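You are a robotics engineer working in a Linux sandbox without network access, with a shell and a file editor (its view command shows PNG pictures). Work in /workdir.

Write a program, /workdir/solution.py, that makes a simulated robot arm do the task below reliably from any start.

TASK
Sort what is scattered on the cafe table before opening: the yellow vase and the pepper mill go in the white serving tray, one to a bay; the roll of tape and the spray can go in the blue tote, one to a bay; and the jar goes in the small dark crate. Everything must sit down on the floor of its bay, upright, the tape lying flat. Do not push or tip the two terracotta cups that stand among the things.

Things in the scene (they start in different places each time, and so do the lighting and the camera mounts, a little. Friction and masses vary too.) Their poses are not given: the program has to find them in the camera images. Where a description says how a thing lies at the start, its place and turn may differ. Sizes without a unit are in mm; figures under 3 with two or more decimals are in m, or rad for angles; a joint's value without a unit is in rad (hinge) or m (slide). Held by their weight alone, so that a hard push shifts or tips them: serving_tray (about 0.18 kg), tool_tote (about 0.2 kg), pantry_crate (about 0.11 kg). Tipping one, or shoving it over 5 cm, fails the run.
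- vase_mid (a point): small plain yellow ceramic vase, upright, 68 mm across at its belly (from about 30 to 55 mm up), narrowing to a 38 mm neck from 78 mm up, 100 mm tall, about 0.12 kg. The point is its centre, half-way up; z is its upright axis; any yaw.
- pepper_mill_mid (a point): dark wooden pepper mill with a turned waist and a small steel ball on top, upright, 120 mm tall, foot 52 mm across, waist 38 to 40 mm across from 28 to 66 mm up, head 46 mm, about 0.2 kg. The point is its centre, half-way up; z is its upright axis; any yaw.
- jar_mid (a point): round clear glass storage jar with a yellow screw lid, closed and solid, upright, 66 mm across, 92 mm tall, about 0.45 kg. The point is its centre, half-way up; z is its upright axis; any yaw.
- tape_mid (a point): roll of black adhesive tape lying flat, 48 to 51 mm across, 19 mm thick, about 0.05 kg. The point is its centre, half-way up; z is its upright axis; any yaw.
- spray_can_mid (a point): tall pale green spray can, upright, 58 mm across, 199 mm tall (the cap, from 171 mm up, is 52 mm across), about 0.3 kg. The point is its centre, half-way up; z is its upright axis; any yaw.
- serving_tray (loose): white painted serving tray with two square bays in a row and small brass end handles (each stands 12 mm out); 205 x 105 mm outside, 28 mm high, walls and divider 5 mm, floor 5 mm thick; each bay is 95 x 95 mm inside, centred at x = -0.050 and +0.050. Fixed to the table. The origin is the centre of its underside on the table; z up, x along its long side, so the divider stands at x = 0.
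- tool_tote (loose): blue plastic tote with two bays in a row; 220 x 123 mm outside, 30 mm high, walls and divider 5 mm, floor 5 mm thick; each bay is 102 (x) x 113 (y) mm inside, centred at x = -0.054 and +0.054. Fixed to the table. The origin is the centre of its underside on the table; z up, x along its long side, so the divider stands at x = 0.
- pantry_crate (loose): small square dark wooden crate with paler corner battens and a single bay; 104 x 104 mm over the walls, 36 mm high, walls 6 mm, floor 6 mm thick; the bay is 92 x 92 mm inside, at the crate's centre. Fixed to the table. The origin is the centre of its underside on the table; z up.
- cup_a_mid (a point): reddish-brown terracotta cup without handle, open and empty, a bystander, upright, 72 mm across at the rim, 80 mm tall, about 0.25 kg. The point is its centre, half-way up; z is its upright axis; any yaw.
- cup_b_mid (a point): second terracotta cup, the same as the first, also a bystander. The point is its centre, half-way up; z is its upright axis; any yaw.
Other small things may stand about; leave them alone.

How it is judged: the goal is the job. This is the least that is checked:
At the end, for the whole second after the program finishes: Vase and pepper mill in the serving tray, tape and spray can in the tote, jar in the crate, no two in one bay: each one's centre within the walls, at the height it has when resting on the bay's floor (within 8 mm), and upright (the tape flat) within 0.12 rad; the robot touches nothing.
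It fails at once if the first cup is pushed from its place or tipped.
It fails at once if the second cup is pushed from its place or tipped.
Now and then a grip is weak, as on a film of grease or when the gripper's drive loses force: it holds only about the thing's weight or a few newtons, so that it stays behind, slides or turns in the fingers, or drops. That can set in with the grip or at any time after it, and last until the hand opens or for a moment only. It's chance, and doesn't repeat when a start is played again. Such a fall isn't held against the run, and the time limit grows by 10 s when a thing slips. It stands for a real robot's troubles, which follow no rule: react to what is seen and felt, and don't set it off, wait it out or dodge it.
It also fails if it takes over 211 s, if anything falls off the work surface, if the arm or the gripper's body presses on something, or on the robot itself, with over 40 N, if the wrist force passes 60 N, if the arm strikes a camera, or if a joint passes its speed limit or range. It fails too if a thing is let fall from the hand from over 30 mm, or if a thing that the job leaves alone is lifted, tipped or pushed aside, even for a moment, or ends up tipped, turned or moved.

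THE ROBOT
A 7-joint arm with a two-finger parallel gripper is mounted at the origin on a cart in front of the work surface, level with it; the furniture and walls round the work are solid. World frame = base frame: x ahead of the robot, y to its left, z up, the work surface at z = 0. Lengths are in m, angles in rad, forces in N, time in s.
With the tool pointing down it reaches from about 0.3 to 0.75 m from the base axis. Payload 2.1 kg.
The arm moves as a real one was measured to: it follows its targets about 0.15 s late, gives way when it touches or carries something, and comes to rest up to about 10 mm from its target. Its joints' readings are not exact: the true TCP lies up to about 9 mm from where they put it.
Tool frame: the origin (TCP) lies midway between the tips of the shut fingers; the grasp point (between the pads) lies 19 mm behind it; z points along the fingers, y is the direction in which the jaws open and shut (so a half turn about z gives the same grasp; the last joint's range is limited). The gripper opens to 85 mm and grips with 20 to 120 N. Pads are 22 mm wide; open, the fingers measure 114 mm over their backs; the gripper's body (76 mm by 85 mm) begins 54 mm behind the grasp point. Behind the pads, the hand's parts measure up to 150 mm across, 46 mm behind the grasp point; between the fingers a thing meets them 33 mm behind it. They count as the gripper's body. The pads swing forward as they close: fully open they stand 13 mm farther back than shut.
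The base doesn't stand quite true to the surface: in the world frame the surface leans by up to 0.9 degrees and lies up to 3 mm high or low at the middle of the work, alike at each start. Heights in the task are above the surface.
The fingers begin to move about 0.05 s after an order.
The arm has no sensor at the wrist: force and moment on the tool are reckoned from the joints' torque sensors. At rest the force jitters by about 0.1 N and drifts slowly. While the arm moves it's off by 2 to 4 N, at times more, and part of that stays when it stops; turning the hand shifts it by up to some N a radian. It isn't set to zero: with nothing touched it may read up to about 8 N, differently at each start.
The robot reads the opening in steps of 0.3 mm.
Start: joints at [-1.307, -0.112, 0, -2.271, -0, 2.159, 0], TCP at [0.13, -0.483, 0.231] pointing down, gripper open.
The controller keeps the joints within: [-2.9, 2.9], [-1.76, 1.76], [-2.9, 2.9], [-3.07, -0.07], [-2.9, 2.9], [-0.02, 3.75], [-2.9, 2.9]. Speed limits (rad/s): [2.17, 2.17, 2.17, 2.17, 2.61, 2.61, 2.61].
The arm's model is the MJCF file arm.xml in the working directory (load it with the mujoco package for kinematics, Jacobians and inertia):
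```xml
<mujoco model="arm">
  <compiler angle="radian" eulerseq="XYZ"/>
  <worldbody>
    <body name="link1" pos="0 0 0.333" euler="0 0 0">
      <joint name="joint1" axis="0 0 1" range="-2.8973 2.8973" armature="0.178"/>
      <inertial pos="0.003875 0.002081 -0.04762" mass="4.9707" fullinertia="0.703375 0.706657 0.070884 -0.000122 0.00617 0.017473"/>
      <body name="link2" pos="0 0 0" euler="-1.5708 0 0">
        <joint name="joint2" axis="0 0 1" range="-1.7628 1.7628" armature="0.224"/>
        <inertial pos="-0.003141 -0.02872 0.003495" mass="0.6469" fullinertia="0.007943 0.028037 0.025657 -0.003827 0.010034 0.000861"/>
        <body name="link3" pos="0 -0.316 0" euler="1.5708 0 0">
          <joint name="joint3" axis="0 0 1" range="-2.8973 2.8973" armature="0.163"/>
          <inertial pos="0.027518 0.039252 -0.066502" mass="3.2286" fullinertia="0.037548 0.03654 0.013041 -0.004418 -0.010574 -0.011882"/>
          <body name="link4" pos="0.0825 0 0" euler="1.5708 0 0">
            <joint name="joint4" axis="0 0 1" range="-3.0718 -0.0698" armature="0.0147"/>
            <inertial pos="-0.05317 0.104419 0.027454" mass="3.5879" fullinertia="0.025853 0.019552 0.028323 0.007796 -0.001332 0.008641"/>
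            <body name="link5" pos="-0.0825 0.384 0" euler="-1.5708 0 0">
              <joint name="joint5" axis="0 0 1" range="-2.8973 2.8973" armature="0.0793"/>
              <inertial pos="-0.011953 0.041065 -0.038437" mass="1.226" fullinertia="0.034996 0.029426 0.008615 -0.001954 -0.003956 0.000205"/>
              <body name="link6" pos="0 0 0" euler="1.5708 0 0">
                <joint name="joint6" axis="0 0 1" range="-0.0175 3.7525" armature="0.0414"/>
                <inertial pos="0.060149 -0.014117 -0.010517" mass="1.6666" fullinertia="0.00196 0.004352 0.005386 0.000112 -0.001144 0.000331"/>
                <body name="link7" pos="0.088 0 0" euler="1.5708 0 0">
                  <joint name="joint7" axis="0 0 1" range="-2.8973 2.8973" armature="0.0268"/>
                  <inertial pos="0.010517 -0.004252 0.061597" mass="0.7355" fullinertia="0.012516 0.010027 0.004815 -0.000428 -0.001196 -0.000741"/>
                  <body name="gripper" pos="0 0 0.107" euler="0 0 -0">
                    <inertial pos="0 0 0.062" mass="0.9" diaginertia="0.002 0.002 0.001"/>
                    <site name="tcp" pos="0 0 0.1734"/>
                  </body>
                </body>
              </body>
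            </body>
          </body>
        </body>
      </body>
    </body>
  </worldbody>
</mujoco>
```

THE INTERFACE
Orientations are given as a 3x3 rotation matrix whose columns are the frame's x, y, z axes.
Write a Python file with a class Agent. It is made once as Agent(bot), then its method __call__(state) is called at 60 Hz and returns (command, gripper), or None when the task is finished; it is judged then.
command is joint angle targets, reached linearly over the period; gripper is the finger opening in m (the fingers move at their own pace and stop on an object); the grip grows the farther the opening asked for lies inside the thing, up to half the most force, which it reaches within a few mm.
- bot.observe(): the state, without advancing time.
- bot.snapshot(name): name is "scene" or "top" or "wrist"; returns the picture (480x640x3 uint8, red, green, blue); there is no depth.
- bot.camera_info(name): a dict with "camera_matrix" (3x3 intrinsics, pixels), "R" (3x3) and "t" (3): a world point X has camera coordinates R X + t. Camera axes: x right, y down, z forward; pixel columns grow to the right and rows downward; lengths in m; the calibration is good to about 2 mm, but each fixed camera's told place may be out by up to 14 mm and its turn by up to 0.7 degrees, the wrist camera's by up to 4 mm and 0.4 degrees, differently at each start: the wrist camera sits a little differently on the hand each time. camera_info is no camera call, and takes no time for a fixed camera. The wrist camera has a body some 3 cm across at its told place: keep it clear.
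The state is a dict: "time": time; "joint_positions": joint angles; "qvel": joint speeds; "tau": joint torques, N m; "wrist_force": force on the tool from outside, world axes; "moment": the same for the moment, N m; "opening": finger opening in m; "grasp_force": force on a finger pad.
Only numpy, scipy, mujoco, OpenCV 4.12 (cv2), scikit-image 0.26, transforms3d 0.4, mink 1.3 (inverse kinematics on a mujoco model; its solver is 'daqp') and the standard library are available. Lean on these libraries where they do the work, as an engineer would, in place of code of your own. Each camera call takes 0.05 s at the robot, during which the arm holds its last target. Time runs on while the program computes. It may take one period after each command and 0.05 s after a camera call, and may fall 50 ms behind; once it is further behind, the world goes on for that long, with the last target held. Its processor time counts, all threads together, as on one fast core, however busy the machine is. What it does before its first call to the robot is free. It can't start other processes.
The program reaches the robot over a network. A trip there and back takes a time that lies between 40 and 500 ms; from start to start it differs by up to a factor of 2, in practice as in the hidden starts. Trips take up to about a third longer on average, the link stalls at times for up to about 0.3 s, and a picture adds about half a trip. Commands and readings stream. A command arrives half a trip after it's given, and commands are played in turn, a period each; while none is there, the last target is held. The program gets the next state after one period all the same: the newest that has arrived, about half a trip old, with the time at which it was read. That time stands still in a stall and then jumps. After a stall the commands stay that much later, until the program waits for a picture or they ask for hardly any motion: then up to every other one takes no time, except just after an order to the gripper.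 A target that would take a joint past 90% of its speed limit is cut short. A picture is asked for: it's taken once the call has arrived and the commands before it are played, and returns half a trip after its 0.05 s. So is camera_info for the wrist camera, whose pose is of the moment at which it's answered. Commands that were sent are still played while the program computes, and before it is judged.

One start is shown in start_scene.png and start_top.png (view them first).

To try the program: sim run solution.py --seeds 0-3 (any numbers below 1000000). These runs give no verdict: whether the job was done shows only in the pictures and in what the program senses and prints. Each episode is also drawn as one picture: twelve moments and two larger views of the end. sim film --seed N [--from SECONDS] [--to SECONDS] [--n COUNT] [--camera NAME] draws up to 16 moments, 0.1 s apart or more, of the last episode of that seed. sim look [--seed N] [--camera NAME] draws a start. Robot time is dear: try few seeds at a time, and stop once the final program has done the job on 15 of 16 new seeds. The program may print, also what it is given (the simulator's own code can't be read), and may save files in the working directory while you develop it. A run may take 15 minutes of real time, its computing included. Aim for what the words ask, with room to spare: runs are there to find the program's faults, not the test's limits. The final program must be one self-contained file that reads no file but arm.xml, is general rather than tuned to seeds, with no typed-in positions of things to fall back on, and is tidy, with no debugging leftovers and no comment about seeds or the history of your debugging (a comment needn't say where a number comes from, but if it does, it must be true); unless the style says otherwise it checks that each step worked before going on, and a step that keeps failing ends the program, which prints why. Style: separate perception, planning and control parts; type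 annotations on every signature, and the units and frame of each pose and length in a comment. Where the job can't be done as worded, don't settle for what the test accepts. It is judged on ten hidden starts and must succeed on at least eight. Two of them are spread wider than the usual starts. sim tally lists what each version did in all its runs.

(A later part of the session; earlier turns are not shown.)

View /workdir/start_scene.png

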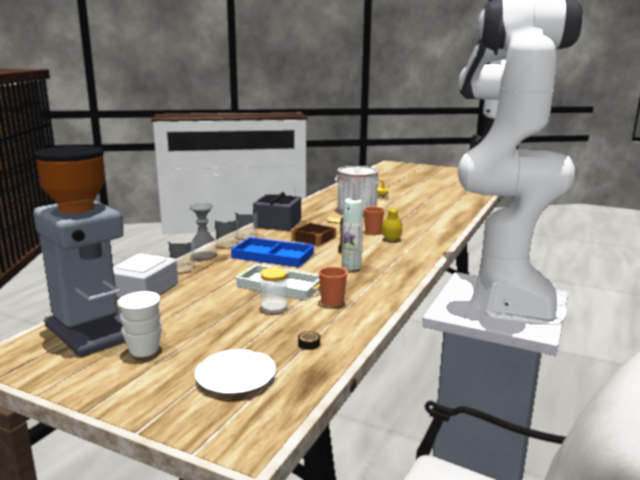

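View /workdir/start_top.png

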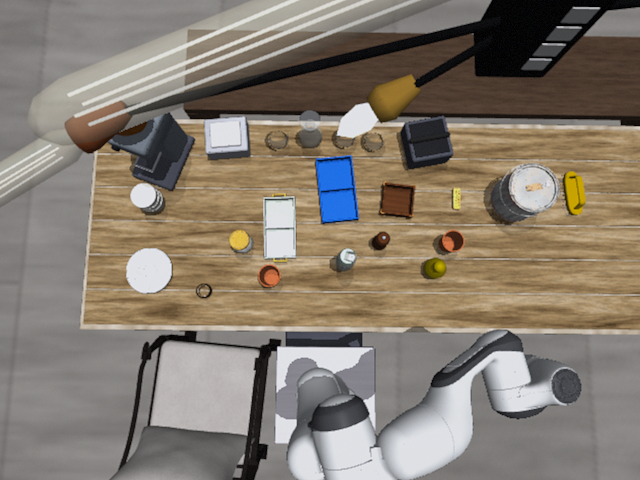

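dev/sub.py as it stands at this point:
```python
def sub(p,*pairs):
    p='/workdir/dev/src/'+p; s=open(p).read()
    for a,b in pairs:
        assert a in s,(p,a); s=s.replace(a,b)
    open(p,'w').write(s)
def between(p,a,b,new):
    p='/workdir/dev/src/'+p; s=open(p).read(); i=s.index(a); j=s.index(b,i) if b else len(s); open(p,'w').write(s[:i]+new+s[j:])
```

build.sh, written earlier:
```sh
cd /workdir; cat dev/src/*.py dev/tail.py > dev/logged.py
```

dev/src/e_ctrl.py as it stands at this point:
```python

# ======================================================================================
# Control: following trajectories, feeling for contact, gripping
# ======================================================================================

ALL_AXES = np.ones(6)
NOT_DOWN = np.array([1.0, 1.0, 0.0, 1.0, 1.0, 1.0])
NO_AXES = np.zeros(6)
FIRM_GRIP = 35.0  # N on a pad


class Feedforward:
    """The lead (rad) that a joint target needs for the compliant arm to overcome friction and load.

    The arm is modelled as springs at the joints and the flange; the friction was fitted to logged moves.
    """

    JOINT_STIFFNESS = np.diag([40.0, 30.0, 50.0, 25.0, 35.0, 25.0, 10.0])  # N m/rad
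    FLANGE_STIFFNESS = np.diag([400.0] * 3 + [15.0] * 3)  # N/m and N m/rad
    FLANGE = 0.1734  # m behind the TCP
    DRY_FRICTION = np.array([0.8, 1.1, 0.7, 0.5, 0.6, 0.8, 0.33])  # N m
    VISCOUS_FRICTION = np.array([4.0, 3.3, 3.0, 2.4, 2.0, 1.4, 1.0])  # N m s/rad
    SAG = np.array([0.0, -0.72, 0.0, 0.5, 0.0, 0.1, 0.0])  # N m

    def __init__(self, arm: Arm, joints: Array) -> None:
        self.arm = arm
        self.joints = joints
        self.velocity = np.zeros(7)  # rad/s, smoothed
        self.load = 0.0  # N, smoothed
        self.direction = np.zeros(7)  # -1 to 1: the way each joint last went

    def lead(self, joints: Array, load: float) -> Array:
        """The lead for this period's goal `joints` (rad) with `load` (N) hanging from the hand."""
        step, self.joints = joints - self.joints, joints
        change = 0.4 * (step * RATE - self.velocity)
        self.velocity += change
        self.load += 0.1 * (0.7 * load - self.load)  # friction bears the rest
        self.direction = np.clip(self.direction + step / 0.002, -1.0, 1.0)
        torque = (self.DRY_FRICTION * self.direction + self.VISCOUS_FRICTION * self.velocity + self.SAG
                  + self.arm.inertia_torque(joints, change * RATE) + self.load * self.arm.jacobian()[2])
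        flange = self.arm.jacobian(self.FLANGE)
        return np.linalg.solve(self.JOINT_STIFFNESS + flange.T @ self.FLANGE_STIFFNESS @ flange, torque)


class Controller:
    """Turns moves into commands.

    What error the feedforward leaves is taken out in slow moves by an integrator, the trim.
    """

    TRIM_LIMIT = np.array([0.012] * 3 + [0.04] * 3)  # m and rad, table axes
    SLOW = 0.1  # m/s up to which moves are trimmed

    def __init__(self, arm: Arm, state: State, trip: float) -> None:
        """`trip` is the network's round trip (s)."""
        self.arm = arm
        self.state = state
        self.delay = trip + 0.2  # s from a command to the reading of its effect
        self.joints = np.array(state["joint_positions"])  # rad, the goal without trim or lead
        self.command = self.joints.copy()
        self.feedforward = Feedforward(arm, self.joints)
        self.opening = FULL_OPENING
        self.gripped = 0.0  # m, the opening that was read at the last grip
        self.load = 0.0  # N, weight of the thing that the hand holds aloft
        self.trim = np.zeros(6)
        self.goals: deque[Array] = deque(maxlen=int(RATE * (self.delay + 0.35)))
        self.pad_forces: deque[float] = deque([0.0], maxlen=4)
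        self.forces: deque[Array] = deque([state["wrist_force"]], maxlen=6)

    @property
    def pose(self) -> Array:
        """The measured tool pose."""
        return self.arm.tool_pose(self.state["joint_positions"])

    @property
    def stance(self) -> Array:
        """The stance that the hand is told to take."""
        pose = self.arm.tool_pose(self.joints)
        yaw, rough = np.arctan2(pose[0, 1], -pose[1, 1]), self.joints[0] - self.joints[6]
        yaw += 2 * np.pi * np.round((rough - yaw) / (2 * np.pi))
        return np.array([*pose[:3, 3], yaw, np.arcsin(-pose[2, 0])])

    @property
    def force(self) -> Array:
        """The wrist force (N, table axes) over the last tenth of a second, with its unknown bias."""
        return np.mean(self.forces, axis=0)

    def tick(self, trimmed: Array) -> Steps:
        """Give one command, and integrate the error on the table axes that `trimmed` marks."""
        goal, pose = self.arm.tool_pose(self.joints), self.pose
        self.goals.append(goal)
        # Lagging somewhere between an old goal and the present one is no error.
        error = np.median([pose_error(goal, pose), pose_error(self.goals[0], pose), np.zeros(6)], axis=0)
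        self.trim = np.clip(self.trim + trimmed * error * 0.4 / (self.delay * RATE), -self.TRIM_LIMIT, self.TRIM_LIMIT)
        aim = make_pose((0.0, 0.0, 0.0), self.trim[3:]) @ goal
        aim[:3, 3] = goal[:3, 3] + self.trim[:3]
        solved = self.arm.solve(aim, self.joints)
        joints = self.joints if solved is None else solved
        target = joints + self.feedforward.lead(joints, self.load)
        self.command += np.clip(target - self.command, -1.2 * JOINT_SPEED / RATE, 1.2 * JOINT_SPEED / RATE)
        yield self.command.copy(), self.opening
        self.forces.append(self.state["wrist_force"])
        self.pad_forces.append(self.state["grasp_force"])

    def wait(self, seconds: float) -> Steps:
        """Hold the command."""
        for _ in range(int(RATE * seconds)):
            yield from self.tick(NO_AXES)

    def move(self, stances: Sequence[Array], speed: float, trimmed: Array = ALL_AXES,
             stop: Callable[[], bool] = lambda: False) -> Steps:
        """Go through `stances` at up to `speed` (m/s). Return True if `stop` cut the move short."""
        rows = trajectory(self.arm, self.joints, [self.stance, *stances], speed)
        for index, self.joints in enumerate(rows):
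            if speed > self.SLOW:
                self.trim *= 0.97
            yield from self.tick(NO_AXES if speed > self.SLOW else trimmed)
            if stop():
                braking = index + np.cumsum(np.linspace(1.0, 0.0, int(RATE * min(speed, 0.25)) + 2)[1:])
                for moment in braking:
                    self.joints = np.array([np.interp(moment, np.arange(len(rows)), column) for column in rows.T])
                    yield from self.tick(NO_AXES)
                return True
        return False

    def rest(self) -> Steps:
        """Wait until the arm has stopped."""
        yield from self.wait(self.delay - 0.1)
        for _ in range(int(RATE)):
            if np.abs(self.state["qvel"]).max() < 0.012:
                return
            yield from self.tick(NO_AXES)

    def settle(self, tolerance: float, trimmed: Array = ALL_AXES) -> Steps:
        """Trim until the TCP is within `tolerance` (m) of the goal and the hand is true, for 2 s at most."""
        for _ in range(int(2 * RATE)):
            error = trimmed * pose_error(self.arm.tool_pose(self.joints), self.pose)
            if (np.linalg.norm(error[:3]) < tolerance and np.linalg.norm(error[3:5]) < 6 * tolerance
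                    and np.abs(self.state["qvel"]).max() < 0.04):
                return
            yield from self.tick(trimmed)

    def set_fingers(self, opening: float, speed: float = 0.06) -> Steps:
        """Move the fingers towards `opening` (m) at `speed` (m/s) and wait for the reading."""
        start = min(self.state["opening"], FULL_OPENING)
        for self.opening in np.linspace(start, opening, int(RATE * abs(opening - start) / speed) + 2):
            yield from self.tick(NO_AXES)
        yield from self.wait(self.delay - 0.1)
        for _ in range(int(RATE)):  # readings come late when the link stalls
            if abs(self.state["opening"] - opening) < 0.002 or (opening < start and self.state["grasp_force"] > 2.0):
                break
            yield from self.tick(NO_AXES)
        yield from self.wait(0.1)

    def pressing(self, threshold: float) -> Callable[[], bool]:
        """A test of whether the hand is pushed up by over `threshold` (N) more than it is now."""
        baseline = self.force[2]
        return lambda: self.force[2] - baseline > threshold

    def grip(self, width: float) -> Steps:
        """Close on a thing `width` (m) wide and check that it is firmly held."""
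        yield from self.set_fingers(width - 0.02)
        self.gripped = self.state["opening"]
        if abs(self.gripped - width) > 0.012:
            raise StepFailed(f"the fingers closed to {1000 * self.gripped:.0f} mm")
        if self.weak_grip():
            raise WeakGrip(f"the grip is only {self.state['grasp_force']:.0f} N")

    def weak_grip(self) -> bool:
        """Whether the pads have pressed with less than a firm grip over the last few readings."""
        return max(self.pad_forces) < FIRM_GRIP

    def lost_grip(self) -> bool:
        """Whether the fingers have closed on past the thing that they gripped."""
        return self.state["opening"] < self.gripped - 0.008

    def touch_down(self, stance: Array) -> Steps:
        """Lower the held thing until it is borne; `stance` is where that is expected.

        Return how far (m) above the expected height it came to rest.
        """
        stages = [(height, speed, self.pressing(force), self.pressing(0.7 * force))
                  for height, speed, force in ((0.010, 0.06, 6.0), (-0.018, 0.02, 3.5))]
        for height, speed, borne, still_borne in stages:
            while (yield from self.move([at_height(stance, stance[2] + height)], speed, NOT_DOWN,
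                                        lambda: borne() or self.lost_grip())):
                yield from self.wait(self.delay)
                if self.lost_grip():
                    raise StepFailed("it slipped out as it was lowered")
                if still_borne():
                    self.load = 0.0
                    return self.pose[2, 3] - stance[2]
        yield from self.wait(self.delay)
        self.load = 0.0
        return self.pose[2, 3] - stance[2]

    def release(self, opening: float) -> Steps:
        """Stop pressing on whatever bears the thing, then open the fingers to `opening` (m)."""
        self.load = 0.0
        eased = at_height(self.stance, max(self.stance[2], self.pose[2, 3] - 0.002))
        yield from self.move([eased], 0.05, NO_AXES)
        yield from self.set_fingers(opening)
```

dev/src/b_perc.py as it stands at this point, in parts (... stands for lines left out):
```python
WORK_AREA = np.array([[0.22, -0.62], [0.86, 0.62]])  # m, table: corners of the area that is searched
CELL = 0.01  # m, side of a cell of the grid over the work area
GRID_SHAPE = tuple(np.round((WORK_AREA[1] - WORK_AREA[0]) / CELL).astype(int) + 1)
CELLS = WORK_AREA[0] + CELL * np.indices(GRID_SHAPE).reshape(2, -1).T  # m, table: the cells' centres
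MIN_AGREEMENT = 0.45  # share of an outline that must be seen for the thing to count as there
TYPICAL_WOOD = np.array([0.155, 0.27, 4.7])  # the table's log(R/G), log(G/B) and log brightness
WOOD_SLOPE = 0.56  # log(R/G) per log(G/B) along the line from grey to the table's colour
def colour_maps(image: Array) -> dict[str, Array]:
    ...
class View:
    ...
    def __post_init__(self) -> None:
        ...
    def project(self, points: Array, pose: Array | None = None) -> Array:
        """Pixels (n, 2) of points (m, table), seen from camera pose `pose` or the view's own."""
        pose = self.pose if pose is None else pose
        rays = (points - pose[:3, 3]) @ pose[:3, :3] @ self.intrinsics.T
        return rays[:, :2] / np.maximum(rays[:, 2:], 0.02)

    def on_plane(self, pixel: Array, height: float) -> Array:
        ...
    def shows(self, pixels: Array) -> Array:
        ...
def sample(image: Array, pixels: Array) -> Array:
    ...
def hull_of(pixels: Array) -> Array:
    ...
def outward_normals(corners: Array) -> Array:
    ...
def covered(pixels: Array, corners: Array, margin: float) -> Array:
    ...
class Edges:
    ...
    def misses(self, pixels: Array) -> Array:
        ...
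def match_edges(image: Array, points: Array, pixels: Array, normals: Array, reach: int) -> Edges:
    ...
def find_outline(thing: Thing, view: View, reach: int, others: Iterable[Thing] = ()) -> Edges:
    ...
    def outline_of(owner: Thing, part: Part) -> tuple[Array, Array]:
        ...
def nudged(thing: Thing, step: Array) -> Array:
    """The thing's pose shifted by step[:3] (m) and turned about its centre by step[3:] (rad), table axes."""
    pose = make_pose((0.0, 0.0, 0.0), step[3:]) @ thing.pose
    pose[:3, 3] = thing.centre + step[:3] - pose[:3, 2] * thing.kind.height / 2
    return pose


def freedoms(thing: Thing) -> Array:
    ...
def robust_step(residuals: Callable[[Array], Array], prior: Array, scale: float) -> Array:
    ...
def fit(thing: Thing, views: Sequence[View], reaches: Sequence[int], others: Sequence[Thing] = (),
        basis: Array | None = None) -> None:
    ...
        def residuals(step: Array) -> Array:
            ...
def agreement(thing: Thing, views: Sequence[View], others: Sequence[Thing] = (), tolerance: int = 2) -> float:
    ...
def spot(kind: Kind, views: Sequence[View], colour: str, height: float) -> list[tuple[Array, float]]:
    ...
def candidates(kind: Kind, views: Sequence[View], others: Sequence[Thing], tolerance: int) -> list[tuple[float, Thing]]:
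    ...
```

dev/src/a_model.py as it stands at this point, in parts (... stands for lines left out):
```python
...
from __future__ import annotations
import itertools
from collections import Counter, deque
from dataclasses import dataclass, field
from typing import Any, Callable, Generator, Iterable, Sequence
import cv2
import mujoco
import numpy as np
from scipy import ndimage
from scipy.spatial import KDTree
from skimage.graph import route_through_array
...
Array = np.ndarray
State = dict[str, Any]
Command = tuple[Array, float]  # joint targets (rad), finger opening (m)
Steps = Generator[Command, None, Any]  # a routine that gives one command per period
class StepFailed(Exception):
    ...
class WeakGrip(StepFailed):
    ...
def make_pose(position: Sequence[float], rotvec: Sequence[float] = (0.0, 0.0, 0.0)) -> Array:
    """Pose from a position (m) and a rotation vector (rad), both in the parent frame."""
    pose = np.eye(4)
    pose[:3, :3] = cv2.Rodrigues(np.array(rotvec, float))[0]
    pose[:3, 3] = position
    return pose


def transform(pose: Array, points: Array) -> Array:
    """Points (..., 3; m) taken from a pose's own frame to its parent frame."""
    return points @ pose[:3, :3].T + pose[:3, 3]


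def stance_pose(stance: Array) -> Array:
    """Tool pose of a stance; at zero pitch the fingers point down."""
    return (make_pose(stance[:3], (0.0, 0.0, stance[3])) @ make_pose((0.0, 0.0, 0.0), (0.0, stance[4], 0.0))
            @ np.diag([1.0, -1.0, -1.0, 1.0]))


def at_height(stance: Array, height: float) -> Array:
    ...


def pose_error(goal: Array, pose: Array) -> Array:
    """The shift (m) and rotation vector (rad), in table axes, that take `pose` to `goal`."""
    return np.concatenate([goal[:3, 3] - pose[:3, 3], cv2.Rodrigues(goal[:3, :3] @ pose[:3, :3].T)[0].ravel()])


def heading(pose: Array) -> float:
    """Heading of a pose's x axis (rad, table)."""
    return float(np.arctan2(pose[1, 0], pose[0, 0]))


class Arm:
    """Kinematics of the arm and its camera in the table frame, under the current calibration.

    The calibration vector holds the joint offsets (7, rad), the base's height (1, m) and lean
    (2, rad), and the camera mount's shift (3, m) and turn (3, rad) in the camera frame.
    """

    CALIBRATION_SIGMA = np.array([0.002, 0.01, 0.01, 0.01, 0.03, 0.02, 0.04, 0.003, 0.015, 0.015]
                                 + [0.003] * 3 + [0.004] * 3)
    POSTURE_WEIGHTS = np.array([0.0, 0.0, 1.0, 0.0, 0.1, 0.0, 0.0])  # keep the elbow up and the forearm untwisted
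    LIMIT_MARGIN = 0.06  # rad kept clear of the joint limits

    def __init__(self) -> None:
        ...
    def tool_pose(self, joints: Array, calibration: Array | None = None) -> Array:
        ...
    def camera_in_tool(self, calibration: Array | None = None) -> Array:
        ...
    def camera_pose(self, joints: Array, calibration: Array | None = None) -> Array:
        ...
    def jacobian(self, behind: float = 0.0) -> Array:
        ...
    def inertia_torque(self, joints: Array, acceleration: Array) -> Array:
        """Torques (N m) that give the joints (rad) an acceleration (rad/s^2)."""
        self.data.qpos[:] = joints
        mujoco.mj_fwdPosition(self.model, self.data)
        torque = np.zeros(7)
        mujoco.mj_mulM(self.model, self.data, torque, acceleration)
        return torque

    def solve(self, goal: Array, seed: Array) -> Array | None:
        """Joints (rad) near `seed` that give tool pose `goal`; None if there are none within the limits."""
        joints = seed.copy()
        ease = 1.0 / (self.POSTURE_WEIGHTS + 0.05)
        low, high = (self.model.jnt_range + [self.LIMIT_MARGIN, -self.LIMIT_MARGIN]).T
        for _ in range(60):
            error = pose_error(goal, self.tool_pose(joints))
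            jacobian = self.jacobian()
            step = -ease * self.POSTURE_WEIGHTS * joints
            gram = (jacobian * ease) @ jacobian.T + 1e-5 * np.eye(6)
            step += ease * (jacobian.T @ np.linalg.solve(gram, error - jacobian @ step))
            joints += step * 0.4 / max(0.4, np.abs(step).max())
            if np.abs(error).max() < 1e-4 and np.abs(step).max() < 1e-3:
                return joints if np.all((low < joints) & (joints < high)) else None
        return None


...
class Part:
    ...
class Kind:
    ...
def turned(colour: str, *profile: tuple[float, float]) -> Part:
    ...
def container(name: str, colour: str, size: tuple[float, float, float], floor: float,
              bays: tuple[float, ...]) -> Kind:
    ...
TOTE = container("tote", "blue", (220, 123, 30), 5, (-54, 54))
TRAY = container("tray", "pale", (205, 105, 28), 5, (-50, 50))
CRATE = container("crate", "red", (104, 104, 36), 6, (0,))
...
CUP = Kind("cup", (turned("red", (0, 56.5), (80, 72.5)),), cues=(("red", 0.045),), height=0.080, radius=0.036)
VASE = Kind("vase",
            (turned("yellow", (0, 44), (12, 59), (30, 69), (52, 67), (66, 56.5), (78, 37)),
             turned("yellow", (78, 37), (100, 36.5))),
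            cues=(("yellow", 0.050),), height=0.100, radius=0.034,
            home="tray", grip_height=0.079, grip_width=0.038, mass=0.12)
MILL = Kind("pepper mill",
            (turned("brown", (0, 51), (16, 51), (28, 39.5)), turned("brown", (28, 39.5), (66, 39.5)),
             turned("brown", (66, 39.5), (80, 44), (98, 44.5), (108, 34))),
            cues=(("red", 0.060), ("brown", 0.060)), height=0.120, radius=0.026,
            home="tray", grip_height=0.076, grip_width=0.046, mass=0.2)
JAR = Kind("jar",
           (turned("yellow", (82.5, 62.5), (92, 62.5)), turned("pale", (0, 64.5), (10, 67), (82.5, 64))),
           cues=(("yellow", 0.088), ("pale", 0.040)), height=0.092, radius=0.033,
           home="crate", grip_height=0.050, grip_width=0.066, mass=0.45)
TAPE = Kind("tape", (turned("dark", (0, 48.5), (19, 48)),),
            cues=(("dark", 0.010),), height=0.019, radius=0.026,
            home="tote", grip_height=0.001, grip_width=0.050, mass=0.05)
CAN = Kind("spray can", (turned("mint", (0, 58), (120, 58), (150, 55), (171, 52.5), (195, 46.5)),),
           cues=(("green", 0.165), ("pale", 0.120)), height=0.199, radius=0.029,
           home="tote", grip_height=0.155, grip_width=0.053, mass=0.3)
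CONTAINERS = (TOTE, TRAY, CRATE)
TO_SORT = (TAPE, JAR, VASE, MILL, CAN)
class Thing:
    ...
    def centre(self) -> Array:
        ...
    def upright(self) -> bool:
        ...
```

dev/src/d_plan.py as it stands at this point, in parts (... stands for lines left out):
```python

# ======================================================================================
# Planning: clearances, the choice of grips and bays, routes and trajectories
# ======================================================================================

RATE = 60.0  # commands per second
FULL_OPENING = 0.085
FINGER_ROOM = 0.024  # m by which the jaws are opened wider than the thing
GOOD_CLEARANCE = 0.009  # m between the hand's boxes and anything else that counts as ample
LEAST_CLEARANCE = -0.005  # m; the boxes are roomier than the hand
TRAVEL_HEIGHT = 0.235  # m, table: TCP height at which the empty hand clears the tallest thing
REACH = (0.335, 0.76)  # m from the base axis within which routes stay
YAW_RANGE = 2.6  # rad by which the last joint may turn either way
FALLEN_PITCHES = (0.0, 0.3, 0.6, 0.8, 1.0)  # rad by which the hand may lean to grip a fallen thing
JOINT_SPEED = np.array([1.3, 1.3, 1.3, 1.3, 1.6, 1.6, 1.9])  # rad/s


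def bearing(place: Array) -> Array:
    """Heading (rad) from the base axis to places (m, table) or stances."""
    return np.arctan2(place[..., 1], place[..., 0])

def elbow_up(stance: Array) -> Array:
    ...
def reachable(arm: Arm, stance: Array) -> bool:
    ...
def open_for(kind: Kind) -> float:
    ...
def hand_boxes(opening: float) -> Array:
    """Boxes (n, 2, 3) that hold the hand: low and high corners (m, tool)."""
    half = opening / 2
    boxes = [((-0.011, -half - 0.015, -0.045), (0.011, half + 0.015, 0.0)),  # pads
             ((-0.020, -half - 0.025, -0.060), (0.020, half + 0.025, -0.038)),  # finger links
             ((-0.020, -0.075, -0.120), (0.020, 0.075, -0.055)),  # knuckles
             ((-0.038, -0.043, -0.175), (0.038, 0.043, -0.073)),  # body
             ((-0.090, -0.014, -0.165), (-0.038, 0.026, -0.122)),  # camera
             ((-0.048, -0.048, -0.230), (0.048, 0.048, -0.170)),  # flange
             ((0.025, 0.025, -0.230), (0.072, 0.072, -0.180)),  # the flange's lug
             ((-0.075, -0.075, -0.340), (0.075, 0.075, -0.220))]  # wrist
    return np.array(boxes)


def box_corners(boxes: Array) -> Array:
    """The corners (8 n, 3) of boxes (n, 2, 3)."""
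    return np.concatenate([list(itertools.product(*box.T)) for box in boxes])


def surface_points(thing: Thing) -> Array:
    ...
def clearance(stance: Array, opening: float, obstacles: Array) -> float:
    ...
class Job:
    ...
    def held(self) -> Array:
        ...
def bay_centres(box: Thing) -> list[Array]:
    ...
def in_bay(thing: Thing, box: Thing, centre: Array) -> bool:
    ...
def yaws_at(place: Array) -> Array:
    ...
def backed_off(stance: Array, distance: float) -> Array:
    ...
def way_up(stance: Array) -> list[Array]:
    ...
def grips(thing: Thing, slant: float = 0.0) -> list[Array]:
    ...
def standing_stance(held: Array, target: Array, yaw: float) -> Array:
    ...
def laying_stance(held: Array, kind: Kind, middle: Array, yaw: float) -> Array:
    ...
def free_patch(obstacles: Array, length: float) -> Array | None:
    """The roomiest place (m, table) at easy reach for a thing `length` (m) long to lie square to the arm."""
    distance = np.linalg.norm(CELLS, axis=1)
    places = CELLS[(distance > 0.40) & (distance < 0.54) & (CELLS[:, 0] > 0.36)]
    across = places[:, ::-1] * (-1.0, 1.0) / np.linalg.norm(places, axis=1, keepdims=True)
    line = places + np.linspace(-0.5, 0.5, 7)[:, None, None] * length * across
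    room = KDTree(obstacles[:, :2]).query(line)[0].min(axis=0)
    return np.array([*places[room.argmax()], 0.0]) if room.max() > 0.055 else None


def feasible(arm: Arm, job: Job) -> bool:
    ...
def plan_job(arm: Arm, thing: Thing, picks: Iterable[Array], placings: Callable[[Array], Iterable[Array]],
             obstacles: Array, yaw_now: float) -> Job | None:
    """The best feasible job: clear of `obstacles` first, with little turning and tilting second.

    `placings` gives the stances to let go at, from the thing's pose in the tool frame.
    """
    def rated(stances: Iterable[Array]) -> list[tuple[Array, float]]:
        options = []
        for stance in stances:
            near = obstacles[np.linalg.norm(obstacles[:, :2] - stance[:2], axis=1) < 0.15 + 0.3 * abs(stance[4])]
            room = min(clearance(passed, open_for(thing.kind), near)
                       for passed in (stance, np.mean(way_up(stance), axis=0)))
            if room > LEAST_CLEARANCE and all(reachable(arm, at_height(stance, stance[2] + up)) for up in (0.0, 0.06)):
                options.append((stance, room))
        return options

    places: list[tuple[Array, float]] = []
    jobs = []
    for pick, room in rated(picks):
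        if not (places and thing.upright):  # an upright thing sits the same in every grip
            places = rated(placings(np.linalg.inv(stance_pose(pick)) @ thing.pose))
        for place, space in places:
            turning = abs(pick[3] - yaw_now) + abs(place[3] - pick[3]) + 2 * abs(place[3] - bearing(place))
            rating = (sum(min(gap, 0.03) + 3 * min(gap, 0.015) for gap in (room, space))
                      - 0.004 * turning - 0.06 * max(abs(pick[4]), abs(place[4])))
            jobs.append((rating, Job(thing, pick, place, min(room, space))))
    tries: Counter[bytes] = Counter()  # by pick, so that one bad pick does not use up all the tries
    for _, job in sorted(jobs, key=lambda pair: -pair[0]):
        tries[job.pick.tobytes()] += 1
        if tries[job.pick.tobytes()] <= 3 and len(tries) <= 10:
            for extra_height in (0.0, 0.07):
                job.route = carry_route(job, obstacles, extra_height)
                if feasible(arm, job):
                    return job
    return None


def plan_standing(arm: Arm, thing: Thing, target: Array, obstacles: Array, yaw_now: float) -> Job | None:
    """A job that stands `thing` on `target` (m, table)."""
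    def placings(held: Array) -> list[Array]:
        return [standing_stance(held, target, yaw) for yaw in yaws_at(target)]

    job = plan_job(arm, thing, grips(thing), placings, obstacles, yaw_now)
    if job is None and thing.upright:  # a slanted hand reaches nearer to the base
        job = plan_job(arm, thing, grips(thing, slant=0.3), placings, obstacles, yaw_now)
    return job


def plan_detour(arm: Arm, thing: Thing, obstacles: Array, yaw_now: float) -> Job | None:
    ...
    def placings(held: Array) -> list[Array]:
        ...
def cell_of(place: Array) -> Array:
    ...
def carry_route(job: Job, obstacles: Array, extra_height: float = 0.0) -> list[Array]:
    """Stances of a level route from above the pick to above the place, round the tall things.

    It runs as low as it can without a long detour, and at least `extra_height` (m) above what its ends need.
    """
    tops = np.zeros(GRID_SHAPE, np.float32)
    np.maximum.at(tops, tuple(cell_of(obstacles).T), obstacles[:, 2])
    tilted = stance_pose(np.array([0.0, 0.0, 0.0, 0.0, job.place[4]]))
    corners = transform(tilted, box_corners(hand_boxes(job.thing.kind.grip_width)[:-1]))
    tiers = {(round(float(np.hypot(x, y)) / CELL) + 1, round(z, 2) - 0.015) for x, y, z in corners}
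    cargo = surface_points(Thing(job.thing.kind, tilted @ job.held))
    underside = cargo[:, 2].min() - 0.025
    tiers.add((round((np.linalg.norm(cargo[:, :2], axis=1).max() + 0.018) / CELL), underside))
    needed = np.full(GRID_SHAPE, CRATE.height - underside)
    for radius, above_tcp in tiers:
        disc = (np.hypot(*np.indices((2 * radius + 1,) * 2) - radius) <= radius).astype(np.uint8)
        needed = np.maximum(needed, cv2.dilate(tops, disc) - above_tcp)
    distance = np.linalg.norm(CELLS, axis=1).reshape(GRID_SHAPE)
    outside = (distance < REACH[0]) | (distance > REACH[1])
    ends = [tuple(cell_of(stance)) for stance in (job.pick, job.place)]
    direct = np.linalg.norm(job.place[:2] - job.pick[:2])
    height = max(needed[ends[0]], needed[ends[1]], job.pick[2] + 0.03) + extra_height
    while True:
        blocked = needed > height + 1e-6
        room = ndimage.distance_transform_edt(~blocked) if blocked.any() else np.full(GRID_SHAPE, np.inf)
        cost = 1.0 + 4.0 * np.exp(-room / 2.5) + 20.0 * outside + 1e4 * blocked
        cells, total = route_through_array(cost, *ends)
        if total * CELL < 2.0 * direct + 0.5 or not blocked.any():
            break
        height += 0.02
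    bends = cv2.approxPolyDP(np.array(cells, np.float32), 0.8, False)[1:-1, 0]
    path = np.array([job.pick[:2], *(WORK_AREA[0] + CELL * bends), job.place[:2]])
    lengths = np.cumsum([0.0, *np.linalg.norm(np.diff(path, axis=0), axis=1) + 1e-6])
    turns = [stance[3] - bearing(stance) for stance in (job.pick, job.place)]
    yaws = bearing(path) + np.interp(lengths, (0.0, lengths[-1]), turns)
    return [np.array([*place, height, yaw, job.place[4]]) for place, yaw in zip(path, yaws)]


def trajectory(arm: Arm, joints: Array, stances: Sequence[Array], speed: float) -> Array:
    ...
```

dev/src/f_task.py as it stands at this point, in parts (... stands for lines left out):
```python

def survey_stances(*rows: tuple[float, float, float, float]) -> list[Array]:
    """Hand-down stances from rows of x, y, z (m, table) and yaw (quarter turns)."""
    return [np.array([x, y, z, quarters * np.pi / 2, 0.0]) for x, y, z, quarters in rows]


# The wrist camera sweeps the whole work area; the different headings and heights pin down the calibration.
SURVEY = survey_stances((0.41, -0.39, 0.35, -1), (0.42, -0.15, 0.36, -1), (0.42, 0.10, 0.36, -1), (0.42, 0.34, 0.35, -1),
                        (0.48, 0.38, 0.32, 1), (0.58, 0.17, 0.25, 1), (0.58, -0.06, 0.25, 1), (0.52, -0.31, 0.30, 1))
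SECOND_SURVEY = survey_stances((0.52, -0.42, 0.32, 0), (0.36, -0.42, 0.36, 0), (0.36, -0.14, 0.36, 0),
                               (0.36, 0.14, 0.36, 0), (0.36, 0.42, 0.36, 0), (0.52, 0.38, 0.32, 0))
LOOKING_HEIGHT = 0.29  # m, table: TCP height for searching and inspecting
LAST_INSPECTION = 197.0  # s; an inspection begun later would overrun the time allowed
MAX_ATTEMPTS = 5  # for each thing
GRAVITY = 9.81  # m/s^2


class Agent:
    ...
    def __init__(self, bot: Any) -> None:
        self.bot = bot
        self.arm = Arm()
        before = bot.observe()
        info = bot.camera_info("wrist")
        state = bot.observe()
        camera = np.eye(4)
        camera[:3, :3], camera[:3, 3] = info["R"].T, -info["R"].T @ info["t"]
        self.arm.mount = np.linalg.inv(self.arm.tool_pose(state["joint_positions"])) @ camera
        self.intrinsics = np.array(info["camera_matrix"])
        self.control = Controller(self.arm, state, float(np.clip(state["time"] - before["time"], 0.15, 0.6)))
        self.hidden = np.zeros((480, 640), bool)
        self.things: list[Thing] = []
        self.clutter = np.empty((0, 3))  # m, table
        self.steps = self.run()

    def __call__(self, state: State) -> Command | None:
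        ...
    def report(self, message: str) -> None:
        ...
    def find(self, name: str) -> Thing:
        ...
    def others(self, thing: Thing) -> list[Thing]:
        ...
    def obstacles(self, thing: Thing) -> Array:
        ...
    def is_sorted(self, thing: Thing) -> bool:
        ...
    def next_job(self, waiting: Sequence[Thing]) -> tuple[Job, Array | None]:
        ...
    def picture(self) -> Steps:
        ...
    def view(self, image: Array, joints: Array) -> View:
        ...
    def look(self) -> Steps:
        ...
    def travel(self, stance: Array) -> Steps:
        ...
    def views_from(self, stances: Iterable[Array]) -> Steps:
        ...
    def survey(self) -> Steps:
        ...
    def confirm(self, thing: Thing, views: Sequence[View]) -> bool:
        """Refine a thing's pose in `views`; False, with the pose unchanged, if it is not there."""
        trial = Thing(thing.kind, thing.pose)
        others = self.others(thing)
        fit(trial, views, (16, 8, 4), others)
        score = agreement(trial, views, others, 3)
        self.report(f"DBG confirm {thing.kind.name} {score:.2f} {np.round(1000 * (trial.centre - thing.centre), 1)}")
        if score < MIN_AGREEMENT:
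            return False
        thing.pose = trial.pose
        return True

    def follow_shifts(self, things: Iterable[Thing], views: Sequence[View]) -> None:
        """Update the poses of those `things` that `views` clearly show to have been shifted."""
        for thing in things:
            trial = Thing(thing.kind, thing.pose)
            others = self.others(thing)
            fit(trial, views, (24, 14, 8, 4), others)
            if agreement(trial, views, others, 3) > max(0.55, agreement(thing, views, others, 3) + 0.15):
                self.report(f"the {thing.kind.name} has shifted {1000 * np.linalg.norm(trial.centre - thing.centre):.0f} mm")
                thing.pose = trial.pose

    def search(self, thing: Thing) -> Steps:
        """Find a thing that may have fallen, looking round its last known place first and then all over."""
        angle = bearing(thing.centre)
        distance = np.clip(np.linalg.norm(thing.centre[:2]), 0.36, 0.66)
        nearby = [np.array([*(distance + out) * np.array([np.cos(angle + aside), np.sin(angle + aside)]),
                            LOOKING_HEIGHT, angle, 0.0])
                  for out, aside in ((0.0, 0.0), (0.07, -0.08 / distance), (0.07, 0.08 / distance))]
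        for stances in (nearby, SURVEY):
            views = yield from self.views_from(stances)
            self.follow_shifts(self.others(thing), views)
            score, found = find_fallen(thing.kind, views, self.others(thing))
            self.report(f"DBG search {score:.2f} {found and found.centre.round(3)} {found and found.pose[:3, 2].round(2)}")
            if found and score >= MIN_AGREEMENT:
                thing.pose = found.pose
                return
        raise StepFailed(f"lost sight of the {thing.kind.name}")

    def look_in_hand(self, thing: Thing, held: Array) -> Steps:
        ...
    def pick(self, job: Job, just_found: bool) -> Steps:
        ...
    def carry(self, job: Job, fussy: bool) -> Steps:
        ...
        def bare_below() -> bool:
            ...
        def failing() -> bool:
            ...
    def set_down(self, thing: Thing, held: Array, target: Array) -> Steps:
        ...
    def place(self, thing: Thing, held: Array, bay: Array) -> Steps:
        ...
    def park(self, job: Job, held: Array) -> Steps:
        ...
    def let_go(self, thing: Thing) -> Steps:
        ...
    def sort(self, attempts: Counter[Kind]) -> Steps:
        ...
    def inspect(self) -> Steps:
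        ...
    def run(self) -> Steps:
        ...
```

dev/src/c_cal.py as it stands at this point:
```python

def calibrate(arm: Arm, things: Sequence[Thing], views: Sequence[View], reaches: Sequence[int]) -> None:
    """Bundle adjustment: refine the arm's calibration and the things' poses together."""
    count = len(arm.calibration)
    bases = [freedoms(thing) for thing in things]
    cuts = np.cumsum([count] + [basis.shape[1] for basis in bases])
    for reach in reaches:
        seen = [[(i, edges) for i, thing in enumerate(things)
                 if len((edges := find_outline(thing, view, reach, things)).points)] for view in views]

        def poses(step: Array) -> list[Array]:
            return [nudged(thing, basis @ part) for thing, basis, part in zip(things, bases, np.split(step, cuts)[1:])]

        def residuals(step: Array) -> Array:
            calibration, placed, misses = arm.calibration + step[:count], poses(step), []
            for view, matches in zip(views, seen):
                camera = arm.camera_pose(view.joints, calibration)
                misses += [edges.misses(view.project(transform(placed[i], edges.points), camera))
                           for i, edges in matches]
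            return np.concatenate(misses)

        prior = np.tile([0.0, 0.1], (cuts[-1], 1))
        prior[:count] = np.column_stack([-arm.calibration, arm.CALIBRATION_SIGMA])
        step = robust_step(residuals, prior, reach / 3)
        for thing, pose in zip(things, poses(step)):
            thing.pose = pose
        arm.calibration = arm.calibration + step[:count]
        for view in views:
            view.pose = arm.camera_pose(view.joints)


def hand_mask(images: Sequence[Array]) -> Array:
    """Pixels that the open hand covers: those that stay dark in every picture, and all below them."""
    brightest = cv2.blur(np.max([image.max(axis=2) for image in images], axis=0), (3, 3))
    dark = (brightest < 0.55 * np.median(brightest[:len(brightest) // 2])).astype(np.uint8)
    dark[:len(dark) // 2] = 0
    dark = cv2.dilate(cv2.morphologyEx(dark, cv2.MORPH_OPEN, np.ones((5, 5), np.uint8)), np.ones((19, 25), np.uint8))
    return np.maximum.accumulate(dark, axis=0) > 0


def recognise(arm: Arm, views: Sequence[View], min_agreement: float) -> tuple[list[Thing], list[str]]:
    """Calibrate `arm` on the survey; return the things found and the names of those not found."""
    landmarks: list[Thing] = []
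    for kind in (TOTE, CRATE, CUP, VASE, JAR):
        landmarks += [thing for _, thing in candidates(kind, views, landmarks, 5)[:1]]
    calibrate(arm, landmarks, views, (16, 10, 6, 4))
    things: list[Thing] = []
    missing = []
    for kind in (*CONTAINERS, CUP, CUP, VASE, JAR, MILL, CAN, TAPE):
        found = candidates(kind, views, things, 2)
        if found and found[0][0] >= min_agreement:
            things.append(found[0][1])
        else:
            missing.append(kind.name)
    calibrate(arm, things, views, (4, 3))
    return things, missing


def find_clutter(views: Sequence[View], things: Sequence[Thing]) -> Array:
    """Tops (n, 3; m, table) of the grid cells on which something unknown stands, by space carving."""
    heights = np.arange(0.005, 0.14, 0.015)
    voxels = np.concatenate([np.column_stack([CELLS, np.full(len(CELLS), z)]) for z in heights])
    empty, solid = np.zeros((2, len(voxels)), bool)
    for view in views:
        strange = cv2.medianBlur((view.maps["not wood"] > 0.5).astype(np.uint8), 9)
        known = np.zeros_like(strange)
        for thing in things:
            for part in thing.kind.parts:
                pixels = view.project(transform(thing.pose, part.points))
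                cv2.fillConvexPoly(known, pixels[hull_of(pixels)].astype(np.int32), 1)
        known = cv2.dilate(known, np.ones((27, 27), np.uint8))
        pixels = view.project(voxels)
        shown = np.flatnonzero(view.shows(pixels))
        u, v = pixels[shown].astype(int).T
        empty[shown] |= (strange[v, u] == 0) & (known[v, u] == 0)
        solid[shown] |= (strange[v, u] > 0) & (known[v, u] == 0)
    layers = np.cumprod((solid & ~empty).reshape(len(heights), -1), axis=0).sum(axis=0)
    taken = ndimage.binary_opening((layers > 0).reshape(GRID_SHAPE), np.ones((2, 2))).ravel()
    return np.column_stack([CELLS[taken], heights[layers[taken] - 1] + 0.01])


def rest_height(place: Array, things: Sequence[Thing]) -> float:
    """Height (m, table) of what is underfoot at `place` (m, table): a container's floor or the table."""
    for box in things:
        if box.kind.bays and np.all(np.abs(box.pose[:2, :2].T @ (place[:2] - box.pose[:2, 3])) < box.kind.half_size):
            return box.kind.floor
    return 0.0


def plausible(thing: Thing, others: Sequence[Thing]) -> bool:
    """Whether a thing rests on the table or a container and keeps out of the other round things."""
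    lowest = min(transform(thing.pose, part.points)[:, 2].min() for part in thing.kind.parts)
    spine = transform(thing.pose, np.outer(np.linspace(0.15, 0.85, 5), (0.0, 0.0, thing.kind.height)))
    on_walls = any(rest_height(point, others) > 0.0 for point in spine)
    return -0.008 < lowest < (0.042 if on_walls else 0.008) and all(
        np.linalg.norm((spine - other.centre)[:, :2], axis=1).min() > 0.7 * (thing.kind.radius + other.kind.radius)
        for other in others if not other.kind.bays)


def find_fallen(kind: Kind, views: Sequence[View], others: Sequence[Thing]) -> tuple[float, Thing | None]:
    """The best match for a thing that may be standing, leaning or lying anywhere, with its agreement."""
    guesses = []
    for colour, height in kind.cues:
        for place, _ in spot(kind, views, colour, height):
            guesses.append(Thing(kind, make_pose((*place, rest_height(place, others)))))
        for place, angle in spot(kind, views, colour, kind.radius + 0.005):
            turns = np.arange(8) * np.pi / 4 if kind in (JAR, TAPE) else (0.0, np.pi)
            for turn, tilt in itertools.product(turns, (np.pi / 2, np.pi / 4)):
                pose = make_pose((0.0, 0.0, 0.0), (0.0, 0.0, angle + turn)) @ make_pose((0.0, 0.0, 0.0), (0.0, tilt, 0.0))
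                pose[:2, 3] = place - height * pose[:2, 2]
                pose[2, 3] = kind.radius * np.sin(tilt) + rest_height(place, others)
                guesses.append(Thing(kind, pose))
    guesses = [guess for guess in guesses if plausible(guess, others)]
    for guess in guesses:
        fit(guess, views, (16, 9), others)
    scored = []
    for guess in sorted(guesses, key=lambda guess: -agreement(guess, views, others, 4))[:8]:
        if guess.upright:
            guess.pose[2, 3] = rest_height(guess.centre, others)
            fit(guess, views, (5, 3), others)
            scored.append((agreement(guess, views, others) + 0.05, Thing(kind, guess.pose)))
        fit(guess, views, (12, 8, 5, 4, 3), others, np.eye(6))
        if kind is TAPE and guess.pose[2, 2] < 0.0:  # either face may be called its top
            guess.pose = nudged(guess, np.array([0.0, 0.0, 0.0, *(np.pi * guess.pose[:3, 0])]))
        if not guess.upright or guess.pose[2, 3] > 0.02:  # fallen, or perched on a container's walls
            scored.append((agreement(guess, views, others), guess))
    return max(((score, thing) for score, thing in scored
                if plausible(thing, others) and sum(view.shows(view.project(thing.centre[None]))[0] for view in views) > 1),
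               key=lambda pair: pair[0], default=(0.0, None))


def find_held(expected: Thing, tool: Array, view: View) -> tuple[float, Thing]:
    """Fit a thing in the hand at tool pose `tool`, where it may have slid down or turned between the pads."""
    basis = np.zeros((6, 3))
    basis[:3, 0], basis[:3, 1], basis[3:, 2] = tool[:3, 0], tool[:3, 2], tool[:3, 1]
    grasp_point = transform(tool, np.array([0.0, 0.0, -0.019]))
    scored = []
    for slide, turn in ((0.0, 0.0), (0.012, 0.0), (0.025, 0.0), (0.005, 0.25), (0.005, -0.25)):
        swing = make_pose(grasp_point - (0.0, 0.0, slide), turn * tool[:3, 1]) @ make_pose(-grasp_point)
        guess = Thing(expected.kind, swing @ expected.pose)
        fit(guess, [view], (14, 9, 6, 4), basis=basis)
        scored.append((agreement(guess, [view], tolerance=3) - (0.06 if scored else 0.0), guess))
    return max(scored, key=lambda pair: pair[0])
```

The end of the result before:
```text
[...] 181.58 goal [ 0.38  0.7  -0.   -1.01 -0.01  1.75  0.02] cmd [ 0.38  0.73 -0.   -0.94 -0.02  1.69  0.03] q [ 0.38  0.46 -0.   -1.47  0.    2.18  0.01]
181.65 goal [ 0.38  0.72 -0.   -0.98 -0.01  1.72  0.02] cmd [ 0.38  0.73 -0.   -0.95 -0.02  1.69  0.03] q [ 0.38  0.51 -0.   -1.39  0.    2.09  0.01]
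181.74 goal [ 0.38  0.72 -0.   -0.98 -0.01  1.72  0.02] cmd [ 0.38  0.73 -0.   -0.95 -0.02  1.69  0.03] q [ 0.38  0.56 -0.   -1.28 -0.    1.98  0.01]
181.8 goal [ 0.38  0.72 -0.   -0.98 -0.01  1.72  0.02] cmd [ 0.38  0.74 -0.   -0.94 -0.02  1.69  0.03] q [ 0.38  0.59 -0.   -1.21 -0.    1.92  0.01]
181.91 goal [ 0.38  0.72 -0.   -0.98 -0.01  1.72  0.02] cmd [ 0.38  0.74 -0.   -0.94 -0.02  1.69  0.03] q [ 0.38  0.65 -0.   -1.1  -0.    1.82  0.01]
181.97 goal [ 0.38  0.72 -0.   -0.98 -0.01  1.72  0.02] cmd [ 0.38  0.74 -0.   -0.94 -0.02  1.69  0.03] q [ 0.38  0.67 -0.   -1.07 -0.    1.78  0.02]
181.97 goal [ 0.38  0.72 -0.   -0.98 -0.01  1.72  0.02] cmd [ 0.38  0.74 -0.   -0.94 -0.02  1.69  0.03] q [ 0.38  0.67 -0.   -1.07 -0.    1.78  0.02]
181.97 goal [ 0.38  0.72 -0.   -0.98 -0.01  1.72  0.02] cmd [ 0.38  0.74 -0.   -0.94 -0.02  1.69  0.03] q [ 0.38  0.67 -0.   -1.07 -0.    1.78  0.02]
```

```bash
cd /workdir/dev; python - <<'EOF'
from sub import *
sub('e_ctrl.py',
("        goal, pose = self.arm.tool_pose(self.joints), self.pose\n",
 "        pose = self.pose\n        goal, jacobian = self.arm.tool_pose(self.joints), self.arm.jacobian()\n"),
("""        aim = make_pose((0.0, 0.0, 0.0), self.trim[3:]) @ goal
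        aim[:3, 3] = goal[:3, 3] + self.trim[:3]
        solved = self.arm.solve(aim, self.joints)
        joints = self.joints if solved is None else solved
        target = joints + self.feedforward.lead(joints, self.load)
        self.command += np.clip(target - self.command, -1.2 * JOINT_SPEED / RATE, 1.2 * JOINT_SPEED / RATE)
""",
"""        joints = self.joints + jacobian.T @ np.linalg.solve(jacobian @ jacobian.T + 1e-3 * np.eye(6), self.trim)
        target = np.clip(joints + self.feedforward.lead(joints, self.load), *self.arm.limits(0.03))
        self.command += np.clip(target - self.command, -1.2 * JOINT_SPEED / RATE, 1.2 * JOINT_SPEED / RATE)
"""))
sub('a_model.py',
("    LIMIT_MARGIN = 0.06  # rad kept clear of the joint limits\n",""),
("""    def solve(self, goal""","""    def limits(self, margin: float) -> Array:
        \"\"\"The lowest and the highest joints (2x7, rad) that keep `margin` (rad) clear of the stops.\"\"\"
        return (self.model.jnt_range + [margin, -margin]).T

    def solve(self, goal"""),
("low, high = (self.model.jnt_range + [self.LIMIT_MARGIN, -self.LIMIT_MARGIN]).T","low, high = self.limits(0.06)"))
sub('d_plan.py',("1.6, 1.6, 1.9])","1.6, 1.6, 1.7])"))
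EOF
cd ..; sh dev/build.sh; cat dev/src/*.py | grep -v 'self.report(f"DBG' > solution.py; awk 'length>120{print FILENAME": "FNR": "length}' solution.py; python -m pyflakes solution.py 2>&1 | head; python - <<'EOF'
import ast,re
src=open('solution.py').read(); tree=ast.parse(src)
for n in ast.walk(tree):
    if isinstance(n,ast.FunctionDef):
        if n.returns is None: print('no return',n.name)
        for a in n.args.args+n.args.kwonlyargs+([n.args.vararg] if n.args.vararg else []):
            if a.annotation is None and a.arg!='self': print('no ann',n.name,a.arg)
names=set()
for n in ast.walk(tree):
    if isinstance(n,(ast.FunctionDef,ast.ClassDef)): names.add(n.name)
    if isinstance(n,ast.Name) and isinstance(n.ctx,ast.Store): names.add(n.id)
    if isinstance(n,ast.Attribute) and isinstance(n.ctx,ast.Store): names.add(n.attr)
    if isinstance(n,ast.alias): names.add(n.asname or n.name)
for x in sorted(names):
    if len(re.findall(r'\b'+re.escape(x)+r'\b',src))<2: print('once',x)
EOF
grep -n "DBG" -B2 -A2 dev/src/f_task.py | head -80
```

```text
solution.py: 605: 122
solution.py: 624: 124
solution.py: 1175: 121
solution.py: 1320: 125
once Agent
once __call__
once __post_init__
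once annotations
143-        fit(trial, views, (16, 8, 4), others)
144-        score = agreement(trial, views, others, 3)
145:        self.report(f"DBG confirm {thing.kind.name} {score:.2f} {np.round(1000 * (trial.centre - thing.centre), 1)}")
146-        if score < MIN_AGREEMENT:
147-            return False
--
170-            self.follow_shifts(self.others(thing), views)
171-            score, found = find_fallen(thing.kind, views, self.others(thing))
172:            self.report(f"DBG search {score:.2f} {found and found.centre.round(3)} {found and found.pose[:3, 2].round(2)}")
173-            if found and score >= MIN_AGREEMENT:
174-                thing.pose = found.pose
--
190-            slide = np.linalg.norm(seen.pose[:3, 3] - thing.pose[:3, 3])
191-            turn = np.linalg.norm(seen.pose[:3, 2] - thing.pose[:3, 2])
192:            self.report(f"DBG held {score:.2f} {1000 * slide:.1f} {turn:.3f}")
193-            if score >= 0.6 and (slide > 0.008 or turn > 0.1):
194-                self.report(f"the {thing.kind.name} sits {1000 * slide:.0f} mm and {turn:.2f} rad off in the hand")
--
218-                raise StepFailed("the hand met something on its way down")
219-            yield from control.settle(tolerance)
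220:        self.report(f"DBG at pick {np.round(1000 * pose_error(stance_pose(job.pick), control.pose), 1)}")
221-        yield from control.grip(thing.kind.grip_width)
222-
--
266-        thing.pose = make_pose(target)
267-        gap = yield from control.touch_down(stance)
268:        self.report(f"DBG touch {1000 * gap:.1f} {np.round(1000 * pose_error(stance_pose(stance), control.pose), 1)}")
269-        return gap
270-
--
321-                raise StepFailed(f"the {kind.name} is not in its bay after {MAX_ATTEMPTS} attempts")
322-            attempts[kind] += 1
323:            self.report(f"DBG job {kind.name} {job.pick.round(3)} {job.place.round(3)} {job.clearance:.3f} {job.route[0][2]:.3f}")
324-            try:
325-                yield from self.pick(job, thing is just_found)
```

```bash
cd /workdir/dev; cp -r src src_dbg; sed -i '/self.report(f"DBG/d' src/f_task.py; python - <<'EOF'
from sub import *
sub('c_cal.py',
("""                pose = make_pose((0.0, 0.0, 0.0), (0.0, 0.0, angle + turn)) @ make_pose((0.0, 0.0, 0.0), (0.0, tilt, 0.0))
""","""                pose = rotation((0.0, 0.0, angle + turn)) @ rotation((0.0, tilt, 0.0))
"""),
("""    return max(((score, thing) for score, thing in scored
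                if plausible(thing, others) and sum(view.shows(view.project(thing.centre[None]))[0] for view in views) > 1),
               key=lambda pair: pair[0], default=(0.0, None))
""","""    scored = [(score, thing) for score, thing in scored if plausible(thing, others)
              and sum(view.shows(view.project(thing.centre[None]))[0] for view in views) > 1]
    return max(scored, key=lambda pair: pair[0], default=(0.0, None))
"""))
sub('a_model.py',
('''def transform(pose''','''def rotation(rotvec: Sequence[float]) -> Array:
    """Pose that only turns, by a rotation vector (rad) in the parent frame."""
    return make_pose((0.0, 0.0, 0.0), rotvec)


def transform(pose'''),
("""    return (make_pose(stance[:3], (0.0, 0.0, stance[3])) @ make_pose((0.0, 0.0, 0.0), (0.0, stance[4], 0.0))
            @ np.diag([1.0, -1.0, -1.0, 1.0]))
""","""    fingers_down = np.diag([1.0, -1.0, -1.0, 1.0])
    return make_pose(stance[:3], (0.0, 0.0, stance[3])) @ rotation((0.0, stance[4], 0.0)) @ fingers_down
"""),
('''def heading(pose: Array) -> float:
    """Heading of a pose's x axis (rad, table)."""
    return float(np.arctan2(pose[1, 0], pose[0, 0]))


''',''))
sub('b_perc.py',("pose = make_pose((0.0, 0.0, 0.0), step[3:]) @ thing.pose","pose = rotation(step[3:]) @ thing.pose"))
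sub('d_plan.py',
("FULL_OPENING = 0.085\n","FULL_OPENING = 0.085  # m between the pads\n"),
('"""Boxes (n, 2, 3) that hold the hand: low and high corners (m, tool)."""','"""Boxes (n, 2, 3) that hold the hand at a finger opening (m): low and high corners (m, tool)."""'),
('"""The corners (8 n, 3) of boxes (n, 2, 3)."""','"""The corners (8 n, 3) of boxes (n, 2, 3), in the boxes\' units and frame."""'),
('''    """The best feasible job: clear of `obstacles` first, with little turning and tilting second.

    `placings` gives the stances to let go at, from the thing's pose in the tool frame.
''','''    """The best feasible job: clear of `obstacles` (m, table) first, with little turning and tilting second.

    `picks` are stances to grip at, and `placings` gives the stances to let go at from the thing's
    pose in the tool frame. `yaw_now` is the hand's present heading (rad, table).
'''),
('"""A job that stands `thing` on `target` (m, table)."""','"""A job that stands `thing` on `target` (m, table); the other arguments are those of `plan_job`."""'),
('''"""Stances of a level route from above the pick to above the place, round the tall things.''','''"""Stances of a level route from above the pick to above the place, round tall `obstacles` (m, table).'''),
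('''"""The roomiest place (m, table) at easy reach for a thing `length` (m) long to lie square to the arm."""''','''"""The roomiest place (m, table) at easy reach for a thing `length` (m) long to lie square to the arm, if any."""'''))
sub('e_ctrl.py',
("""        self.joints = joints
        self.velocity""","""        self.joints = joints  # rad, the last goal
        self.velocity"""),
("self.command = self.joints.copy()\n","self.command = self.joints.copy()  # rad\n"),
("        self.opening = FULL_OPENING\n","        self.opening = FULL_OPENING  # m, as asked for\n"),
("        self.trim = np.zeros(6)\n","        self.trim = np.zeros(6)  # m and rad, table axes\n"),
("deque(maxlen=int(RATE * (self.delay + 0.35)))\n","deque(maxlen=int(RATE * (self.delay + 0.35)))  # recent tool poses\n"),
("deque([0.0], maxlen=4)\n","deque([0.0], maxlen=4)  # N\n"),
('deque([state["wrist_force"]], maxlen=6)\n','deque([state["wrist_force"]], maxlen=6)  # N, table axes\n'),
("ALL_AXES = np.ones(6)\n","# Masks over the shifts along, and the turns about, the table's axes.\nALL_AXES = np.ones(6)\n"))
sub('f_task.py',
("""SURVEY = survey_stances((0.41, -0.39, 0.35, -1), (0.42, -0.15, 0.36, -1), (0.42, 0.10, 0.36, -1), (0.42, 0.34, 0.35, -1),
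                        (0.48, 0.38, 0.32, 1), (0.58, 0.17, 0.25, 1), (0.58, -0.06, 0.25, 1), (0.52, -0.31, 0.30, 1))
""","""SURVEY = survey_stances((0.41, -0.39, 0.35, -1), (0.42, -0.15, 0.36, -1), (0.42, 0.10, 0.36, -1),
                        (0.42, 0.34, 0.35, -1), (0.48, 0.38, 0.32, 1), (0.58, 0.17, 0.25, 1),
                        (0.58, -0.06, 0.25, 1), (0.52, -0.31, 0.30, 1))
"""),
("""                self.report(f"the {thing.kind.name} has shifted {1000 * np.linalg.norm(trial.centre - thing.centre):.0f} mm")
""","""                shift = np.linalg.norm(trial.centre - thing.centre)
                self.report(f"the {thing.kind.name} is {1000 * shift:.0f} mm from where it was last seen")
"""),
("""        score = agreement(trial, views, others, 3)
        if score < MIN_AGREEMENT:""","""        if agreement(trial, views, others, 3) < MIN_AGREEMENT:"""),
("""        gap = yield from control.touch_down(stance)
        return gap""","""        return (yield from control.touch_down(stance))"""),
("""        self.hidden = np.zeros((480, 640), bool)\n""","""        self.hidden = np.zeros((480, 640), bool)  # the pixels that the hand covers\n"""),
("""        camera = np.eye(4)\n""","""        camera = np.eye(4)  # camera frame in the base frame\n"""),
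("""        self.clutter = np.empty((0, 3))  # m, table""","""        self.clutter = np.empty((0, 3))  # m, table: tops of whatever else stands about"""),
)
EOF
cd ..; cat dev/src/*.py > solution.py; sh dev/build.sh; awk 'length>120{print FILENAME": "FNR": "length}' solution.py; grep -n "heading(" solution.py; grep -n "make_pose((0.0, 0.0, 0.0)" solution.py; tail -c 200 solution.py | cat -A | tail -3; python dev/mc.py 416 432 | tail -3
```

```text
60:    return make_pose((0.0, 0.0, 0.0), rotvec)
        except StepFailed as failure:$
            self.report(f"giving up: {failure}")$
        yield from self.control.rest()$
16 fail 0 time 88 v 0.72 maxh [0.062 0.128 0.148]
```

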